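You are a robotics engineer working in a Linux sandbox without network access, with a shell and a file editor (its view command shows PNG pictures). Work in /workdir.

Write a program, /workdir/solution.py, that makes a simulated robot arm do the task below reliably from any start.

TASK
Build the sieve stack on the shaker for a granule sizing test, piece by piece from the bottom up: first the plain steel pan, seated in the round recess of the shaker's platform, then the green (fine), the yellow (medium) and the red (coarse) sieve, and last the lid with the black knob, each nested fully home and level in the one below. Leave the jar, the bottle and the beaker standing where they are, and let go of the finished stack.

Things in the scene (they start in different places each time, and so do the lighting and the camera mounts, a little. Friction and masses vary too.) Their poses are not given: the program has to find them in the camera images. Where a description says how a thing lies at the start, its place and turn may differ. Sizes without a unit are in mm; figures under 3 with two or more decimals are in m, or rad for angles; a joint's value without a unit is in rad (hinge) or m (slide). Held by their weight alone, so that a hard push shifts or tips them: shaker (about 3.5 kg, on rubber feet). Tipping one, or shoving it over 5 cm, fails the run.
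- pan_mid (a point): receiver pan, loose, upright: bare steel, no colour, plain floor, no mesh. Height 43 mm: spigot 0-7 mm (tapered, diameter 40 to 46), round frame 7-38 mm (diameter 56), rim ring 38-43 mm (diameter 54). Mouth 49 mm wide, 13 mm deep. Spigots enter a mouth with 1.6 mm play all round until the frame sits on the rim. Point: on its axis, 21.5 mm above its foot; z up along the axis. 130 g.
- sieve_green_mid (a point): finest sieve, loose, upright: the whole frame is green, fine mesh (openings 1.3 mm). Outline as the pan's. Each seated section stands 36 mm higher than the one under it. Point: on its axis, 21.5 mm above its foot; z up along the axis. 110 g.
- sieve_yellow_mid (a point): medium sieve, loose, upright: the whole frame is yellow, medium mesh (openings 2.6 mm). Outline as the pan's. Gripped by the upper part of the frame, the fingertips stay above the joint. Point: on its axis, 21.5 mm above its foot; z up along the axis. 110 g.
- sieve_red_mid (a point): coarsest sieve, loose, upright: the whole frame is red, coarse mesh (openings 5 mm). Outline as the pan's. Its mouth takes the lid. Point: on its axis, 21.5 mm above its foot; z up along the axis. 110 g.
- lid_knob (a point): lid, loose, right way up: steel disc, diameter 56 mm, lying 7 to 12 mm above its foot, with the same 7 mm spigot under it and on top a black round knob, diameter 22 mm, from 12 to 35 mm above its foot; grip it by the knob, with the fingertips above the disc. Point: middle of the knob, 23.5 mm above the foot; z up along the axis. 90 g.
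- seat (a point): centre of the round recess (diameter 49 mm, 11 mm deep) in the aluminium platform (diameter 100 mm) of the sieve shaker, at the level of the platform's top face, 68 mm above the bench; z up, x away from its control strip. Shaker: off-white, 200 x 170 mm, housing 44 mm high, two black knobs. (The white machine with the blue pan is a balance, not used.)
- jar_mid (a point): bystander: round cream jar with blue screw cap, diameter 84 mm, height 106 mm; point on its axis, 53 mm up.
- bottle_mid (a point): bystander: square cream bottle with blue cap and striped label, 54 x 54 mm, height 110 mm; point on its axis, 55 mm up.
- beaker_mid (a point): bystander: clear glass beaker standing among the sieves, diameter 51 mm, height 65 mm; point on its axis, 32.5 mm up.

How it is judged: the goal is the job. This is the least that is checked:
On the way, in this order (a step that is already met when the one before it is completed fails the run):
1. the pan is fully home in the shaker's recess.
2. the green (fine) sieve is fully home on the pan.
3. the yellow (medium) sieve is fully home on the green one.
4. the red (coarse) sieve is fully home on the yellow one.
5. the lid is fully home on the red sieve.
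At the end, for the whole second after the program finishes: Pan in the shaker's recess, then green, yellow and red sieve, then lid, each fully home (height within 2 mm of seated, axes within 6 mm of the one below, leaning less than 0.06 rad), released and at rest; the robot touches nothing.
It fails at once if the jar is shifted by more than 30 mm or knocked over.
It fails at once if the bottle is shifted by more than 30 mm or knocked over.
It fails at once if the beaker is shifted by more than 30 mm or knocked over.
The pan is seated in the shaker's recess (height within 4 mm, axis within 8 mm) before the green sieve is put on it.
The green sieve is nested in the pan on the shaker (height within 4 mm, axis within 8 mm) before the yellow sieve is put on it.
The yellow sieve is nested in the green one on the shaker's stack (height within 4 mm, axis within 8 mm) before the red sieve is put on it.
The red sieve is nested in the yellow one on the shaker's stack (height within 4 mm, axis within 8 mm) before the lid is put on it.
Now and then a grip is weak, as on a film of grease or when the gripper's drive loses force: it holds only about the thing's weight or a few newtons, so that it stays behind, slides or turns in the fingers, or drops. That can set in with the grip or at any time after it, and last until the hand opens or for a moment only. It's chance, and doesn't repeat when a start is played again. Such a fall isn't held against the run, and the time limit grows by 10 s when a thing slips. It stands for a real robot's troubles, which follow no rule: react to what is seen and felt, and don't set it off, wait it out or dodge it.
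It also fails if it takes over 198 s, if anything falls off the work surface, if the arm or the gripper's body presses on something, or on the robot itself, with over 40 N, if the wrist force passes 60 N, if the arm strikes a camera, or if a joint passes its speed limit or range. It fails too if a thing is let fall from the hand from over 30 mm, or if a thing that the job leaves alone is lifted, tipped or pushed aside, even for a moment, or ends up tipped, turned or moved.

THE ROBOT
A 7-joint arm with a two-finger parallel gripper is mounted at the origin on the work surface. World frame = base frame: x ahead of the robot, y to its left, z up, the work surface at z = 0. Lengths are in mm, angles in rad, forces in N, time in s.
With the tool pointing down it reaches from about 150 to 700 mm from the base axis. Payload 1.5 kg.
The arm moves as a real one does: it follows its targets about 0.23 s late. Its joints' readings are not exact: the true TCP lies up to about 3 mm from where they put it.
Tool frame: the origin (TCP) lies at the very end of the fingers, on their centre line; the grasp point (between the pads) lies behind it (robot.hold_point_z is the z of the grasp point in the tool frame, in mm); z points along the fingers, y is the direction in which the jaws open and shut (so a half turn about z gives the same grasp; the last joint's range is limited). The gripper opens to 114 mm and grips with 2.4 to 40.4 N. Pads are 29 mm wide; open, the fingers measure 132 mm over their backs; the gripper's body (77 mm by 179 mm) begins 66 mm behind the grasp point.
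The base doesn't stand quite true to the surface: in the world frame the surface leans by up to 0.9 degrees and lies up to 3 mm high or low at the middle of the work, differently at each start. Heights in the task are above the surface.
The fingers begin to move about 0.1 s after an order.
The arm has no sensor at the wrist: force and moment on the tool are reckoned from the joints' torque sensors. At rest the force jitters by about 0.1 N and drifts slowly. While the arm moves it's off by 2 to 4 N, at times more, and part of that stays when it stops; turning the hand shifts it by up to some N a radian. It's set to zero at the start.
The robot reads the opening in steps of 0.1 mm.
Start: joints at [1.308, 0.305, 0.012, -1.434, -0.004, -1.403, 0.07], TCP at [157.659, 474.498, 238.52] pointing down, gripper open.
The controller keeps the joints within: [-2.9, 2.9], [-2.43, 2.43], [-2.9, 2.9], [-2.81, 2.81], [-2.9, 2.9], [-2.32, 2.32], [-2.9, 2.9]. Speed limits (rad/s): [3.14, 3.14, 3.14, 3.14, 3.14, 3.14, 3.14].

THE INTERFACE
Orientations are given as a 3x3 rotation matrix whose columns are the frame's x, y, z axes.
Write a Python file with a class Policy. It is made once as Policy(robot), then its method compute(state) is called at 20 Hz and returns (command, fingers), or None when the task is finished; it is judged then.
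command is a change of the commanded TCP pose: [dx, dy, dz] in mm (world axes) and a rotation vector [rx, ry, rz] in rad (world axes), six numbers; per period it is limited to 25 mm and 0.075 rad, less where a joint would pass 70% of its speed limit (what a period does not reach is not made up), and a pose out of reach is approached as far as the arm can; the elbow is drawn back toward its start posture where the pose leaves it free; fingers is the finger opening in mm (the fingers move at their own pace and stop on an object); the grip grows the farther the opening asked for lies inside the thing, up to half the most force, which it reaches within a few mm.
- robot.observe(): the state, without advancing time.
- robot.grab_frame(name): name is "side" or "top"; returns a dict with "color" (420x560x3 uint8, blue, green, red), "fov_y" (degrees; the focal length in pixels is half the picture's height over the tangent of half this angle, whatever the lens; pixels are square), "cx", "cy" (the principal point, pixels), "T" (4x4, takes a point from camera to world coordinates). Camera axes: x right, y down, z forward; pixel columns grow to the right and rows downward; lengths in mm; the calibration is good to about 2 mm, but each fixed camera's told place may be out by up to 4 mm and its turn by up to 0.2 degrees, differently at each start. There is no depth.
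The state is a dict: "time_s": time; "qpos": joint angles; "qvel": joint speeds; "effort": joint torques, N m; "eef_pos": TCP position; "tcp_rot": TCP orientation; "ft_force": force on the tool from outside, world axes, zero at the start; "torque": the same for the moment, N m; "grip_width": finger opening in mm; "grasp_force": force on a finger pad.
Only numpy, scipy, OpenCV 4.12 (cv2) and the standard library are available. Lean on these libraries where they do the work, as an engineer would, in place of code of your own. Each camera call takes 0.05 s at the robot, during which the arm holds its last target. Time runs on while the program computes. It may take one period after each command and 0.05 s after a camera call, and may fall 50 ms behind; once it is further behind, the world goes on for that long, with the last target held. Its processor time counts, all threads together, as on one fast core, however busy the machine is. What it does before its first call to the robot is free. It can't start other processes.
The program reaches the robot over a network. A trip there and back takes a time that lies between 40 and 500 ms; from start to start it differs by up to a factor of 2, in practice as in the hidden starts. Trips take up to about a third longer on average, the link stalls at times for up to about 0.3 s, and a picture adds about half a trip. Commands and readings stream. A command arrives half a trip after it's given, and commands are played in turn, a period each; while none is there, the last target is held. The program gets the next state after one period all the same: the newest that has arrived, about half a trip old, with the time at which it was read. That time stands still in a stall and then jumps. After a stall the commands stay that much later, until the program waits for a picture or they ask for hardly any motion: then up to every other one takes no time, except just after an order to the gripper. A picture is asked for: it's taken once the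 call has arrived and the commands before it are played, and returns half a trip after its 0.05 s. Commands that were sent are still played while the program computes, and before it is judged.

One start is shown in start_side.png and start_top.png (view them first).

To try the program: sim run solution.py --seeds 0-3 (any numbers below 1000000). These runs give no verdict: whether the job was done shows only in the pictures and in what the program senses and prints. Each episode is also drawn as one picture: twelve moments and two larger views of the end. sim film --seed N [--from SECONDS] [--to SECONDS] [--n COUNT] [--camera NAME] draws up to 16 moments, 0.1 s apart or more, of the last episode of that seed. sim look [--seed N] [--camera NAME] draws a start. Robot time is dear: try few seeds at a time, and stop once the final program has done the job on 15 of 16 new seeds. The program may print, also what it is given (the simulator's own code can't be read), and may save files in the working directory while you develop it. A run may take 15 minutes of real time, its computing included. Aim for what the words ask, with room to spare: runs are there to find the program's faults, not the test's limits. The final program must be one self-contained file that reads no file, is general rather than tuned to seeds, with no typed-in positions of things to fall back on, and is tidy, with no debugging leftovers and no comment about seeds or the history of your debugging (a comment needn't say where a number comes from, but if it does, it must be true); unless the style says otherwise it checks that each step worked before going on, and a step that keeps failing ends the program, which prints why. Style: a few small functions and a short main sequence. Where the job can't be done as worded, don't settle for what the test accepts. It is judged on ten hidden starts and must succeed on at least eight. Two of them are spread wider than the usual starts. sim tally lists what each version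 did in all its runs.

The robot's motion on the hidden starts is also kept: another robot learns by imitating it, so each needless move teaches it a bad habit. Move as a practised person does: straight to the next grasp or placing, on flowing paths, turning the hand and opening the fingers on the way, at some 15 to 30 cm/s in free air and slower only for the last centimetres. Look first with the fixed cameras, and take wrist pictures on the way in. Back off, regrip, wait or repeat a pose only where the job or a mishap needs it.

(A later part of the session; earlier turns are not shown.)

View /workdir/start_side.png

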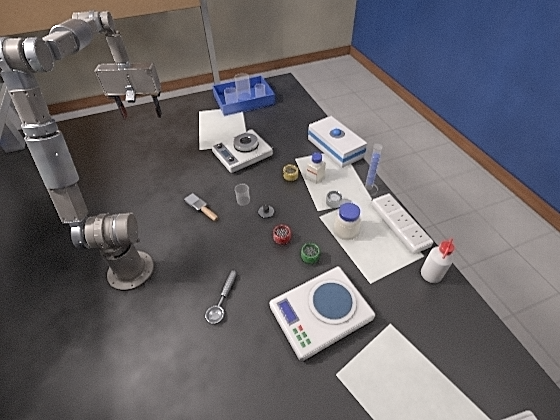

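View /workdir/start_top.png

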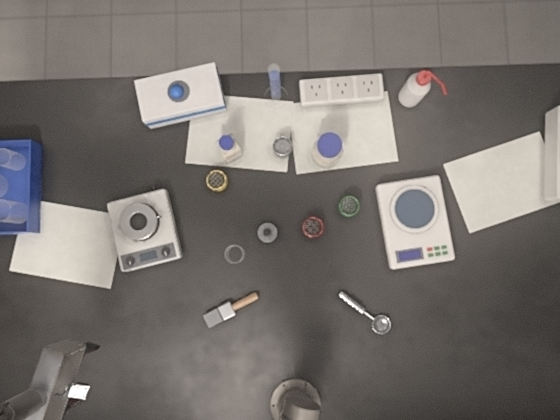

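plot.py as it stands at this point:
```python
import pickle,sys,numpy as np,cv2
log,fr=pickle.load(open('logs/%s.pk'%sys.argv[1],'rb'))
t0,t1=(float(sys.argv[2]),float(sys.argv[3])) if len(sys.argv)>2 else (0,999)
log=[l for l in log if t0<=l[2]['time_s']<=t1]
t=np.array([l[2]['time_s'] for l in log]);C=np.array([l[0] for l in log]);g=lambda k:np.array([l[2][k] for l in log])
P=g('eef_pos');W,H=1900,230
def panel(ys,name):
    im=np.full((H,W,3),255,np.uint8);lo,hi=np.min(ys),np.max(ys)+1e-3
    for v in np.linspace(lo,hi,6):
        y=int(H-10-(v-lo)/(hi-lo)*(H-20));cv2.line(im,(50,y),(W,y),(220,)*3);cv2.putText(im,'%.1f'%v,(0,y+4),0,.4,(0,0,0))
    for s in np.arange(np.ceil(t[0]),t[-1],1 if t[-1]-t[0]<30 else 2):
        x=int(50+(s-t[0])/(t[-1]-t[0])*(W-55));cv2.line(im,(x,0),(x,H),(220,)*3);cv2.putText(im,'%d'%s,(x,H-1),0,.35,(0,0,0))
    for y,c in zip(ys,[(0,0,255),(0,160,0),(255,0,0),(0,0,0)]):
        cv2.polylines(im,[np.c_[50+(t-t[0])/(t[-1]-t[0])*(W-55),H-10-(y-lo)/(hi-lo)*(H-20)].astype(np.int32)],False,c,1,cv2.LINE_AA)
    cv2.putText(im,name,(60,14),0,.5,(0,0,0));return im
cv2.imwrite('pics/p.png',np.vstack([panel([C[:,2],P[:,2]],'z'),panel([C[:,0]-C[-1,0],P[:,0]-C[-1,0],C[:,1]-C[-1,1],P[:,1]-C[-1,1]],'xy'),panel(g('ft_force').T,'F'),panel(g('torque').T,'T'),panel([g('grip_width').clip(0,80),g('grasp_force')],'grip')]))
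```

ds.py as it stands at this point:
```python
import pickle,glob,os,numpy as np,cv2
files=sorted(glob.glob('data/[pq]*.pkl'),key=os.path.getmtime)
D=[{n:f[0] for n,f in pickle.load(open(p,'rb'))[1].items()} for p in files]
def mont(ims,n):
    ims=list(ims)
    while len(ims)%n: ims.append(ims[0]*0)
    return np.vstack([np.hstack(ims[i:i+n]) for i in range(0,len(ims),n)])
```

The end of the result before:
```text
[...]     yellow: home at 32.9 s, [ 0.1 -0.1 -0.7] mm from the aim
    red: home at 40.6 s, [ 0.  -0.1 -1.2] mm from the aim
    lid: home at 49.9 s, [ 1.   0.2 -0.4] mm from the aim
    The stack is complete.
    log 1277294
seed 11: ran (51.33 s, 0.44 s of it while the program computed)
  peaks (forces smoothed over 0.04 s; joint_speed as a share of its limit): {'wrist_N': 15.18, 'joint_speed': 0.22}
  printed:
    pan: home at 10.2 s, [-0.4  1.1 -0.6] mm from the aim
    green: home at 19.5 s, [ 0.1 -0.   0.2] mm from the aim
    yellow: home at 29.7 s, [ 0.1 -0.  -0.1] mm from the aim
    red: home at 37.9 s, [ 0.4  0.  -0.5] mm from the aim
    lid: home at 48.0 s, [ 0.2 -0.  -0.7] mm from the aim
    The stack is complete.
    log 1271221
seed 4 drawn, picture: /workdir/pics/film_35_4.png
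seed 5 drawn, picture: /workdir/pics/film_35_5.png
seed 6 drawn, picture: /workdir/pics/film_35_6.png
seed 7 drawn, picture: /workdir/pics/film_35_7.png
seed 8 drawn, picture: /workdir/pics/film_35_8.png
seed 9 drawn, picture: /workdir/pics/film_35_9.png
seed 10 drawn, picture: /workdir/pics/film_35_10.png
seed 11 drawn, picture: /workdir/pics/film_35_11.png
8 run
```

```bash
cd /workdir; python3 plot.py 1260671 30 72; cp pics/p.png pics/p1.png; python3 plot.py 1273408 0 22;cp pics/p.png pics/p2.png; python3 plot.py 1248666 22 52; 
cat > slips.py <<'E'
import pickle,glob,os,sys,numpy as np
for p in sorted(glob.glob('logs/*.pk'),key=os.path.getmtime)[-int(sys.argv[1]):]:
    log,fr=pickle.load(open(p,'rb'));out=[];held=False;last=-9
    for c,f,s in log:
        if f in(48,14) and s['grasp_force']>18: held=True
        if f not in (48,14): held=False
        if held and abs(s['grasp_force']-20.2)>1 :
            if s['time_s']-last>.5: out.append([round(s['time_s'],1),int(s['eef_pos'][2])])
            last=s['time_s']
            if len(out[-1])<8: out[-1].append('%.0f/%.1f'%(s['grasp_force'],s['grip_width']))
    v=np.array([abs(l[2]['qvel']) for l in log]);i=v.max(1).argmax()
    print(p,'qv %.2f j%d t%.1f'%(v.max(),v[i].argmax()+1,log[i][2]['time_s']),*out)
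E
python3 slips.py 12
python3 - <<'E'
import pickle,cv2,numpy as np
from ds import mont
ims=[]
for k in (1260671,1248666):
  log,fr=pickle.load(open('logs/%d.pk'%k,'rb'))
  ims+=[f['color'] for f in fr[2:]]
cv2.imwrite('pics/m.png',cv2.resize(mont(ims,2),None,fx=1.5,fy=1.5,interpolation=cv2.INTER_CUBIC))
E
```

View /workdir/pics/p1.png

View /workdir/pics/p2.png

View /workdir/pics/m.png

```text
logs/1266462.pk qv 0.66 j4 t13.8
logs/1265133.pk qv 0.73 j4 t53.1
logs/1267226.pk qv 0.71 j4 t71.2 [45.9, 230, '11/55.6']
logs/1244908.pk qv 0.67 j4 t7.2 [8.2, 100, '18/55.6', '17/55.6', '16/55.6', '16/55.6', '16/55.6', '16/55.6'] [48.2, 48, '15/55.6', '7/55.7']
logs/1273408.pk qv 1.25 j4 t26.6
logs/1255552.pk qv 1.00 j7 t44.9 [6.8, 19, '16/55.4', '14/55.6', '14/55.6', '14/55.6', '14/55.6', '14/55.6'] [47.7, 22, '6/21.7', '4/21.8', '3/21.8', '3/21.8', '3/21.8', '3/21.8']
logs/1248666.pk qv 0.72 j4 t12.8 [32.1, 19, '10/55.6', '7/55.7', '7/55.7', '7/55.7', '7/55.7', '7/55.7']
logs/1260671.pk qv 1.47 j7 t11.4 [33.3, 22, '8/55.6', '3/55.8', '3/55.8', '3/55.8', '3/55.8', '3/55.8']
logs/1259437.pk qv 0.67 j1 t4.2
logs/1269152.pk qv 0.92 j4 t51.3 [24.3, 21, '6/55.7', '3/55.8', '3/55.8', '3/55.8', '3/55.8', '3/55.8']
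logs/1277294.pk qv 0.69 j7 t15.7 [14.9, 42, '16/55.4', '10/55.6']
logs/1271221.pk qv 0.70 j7 t16.4
```

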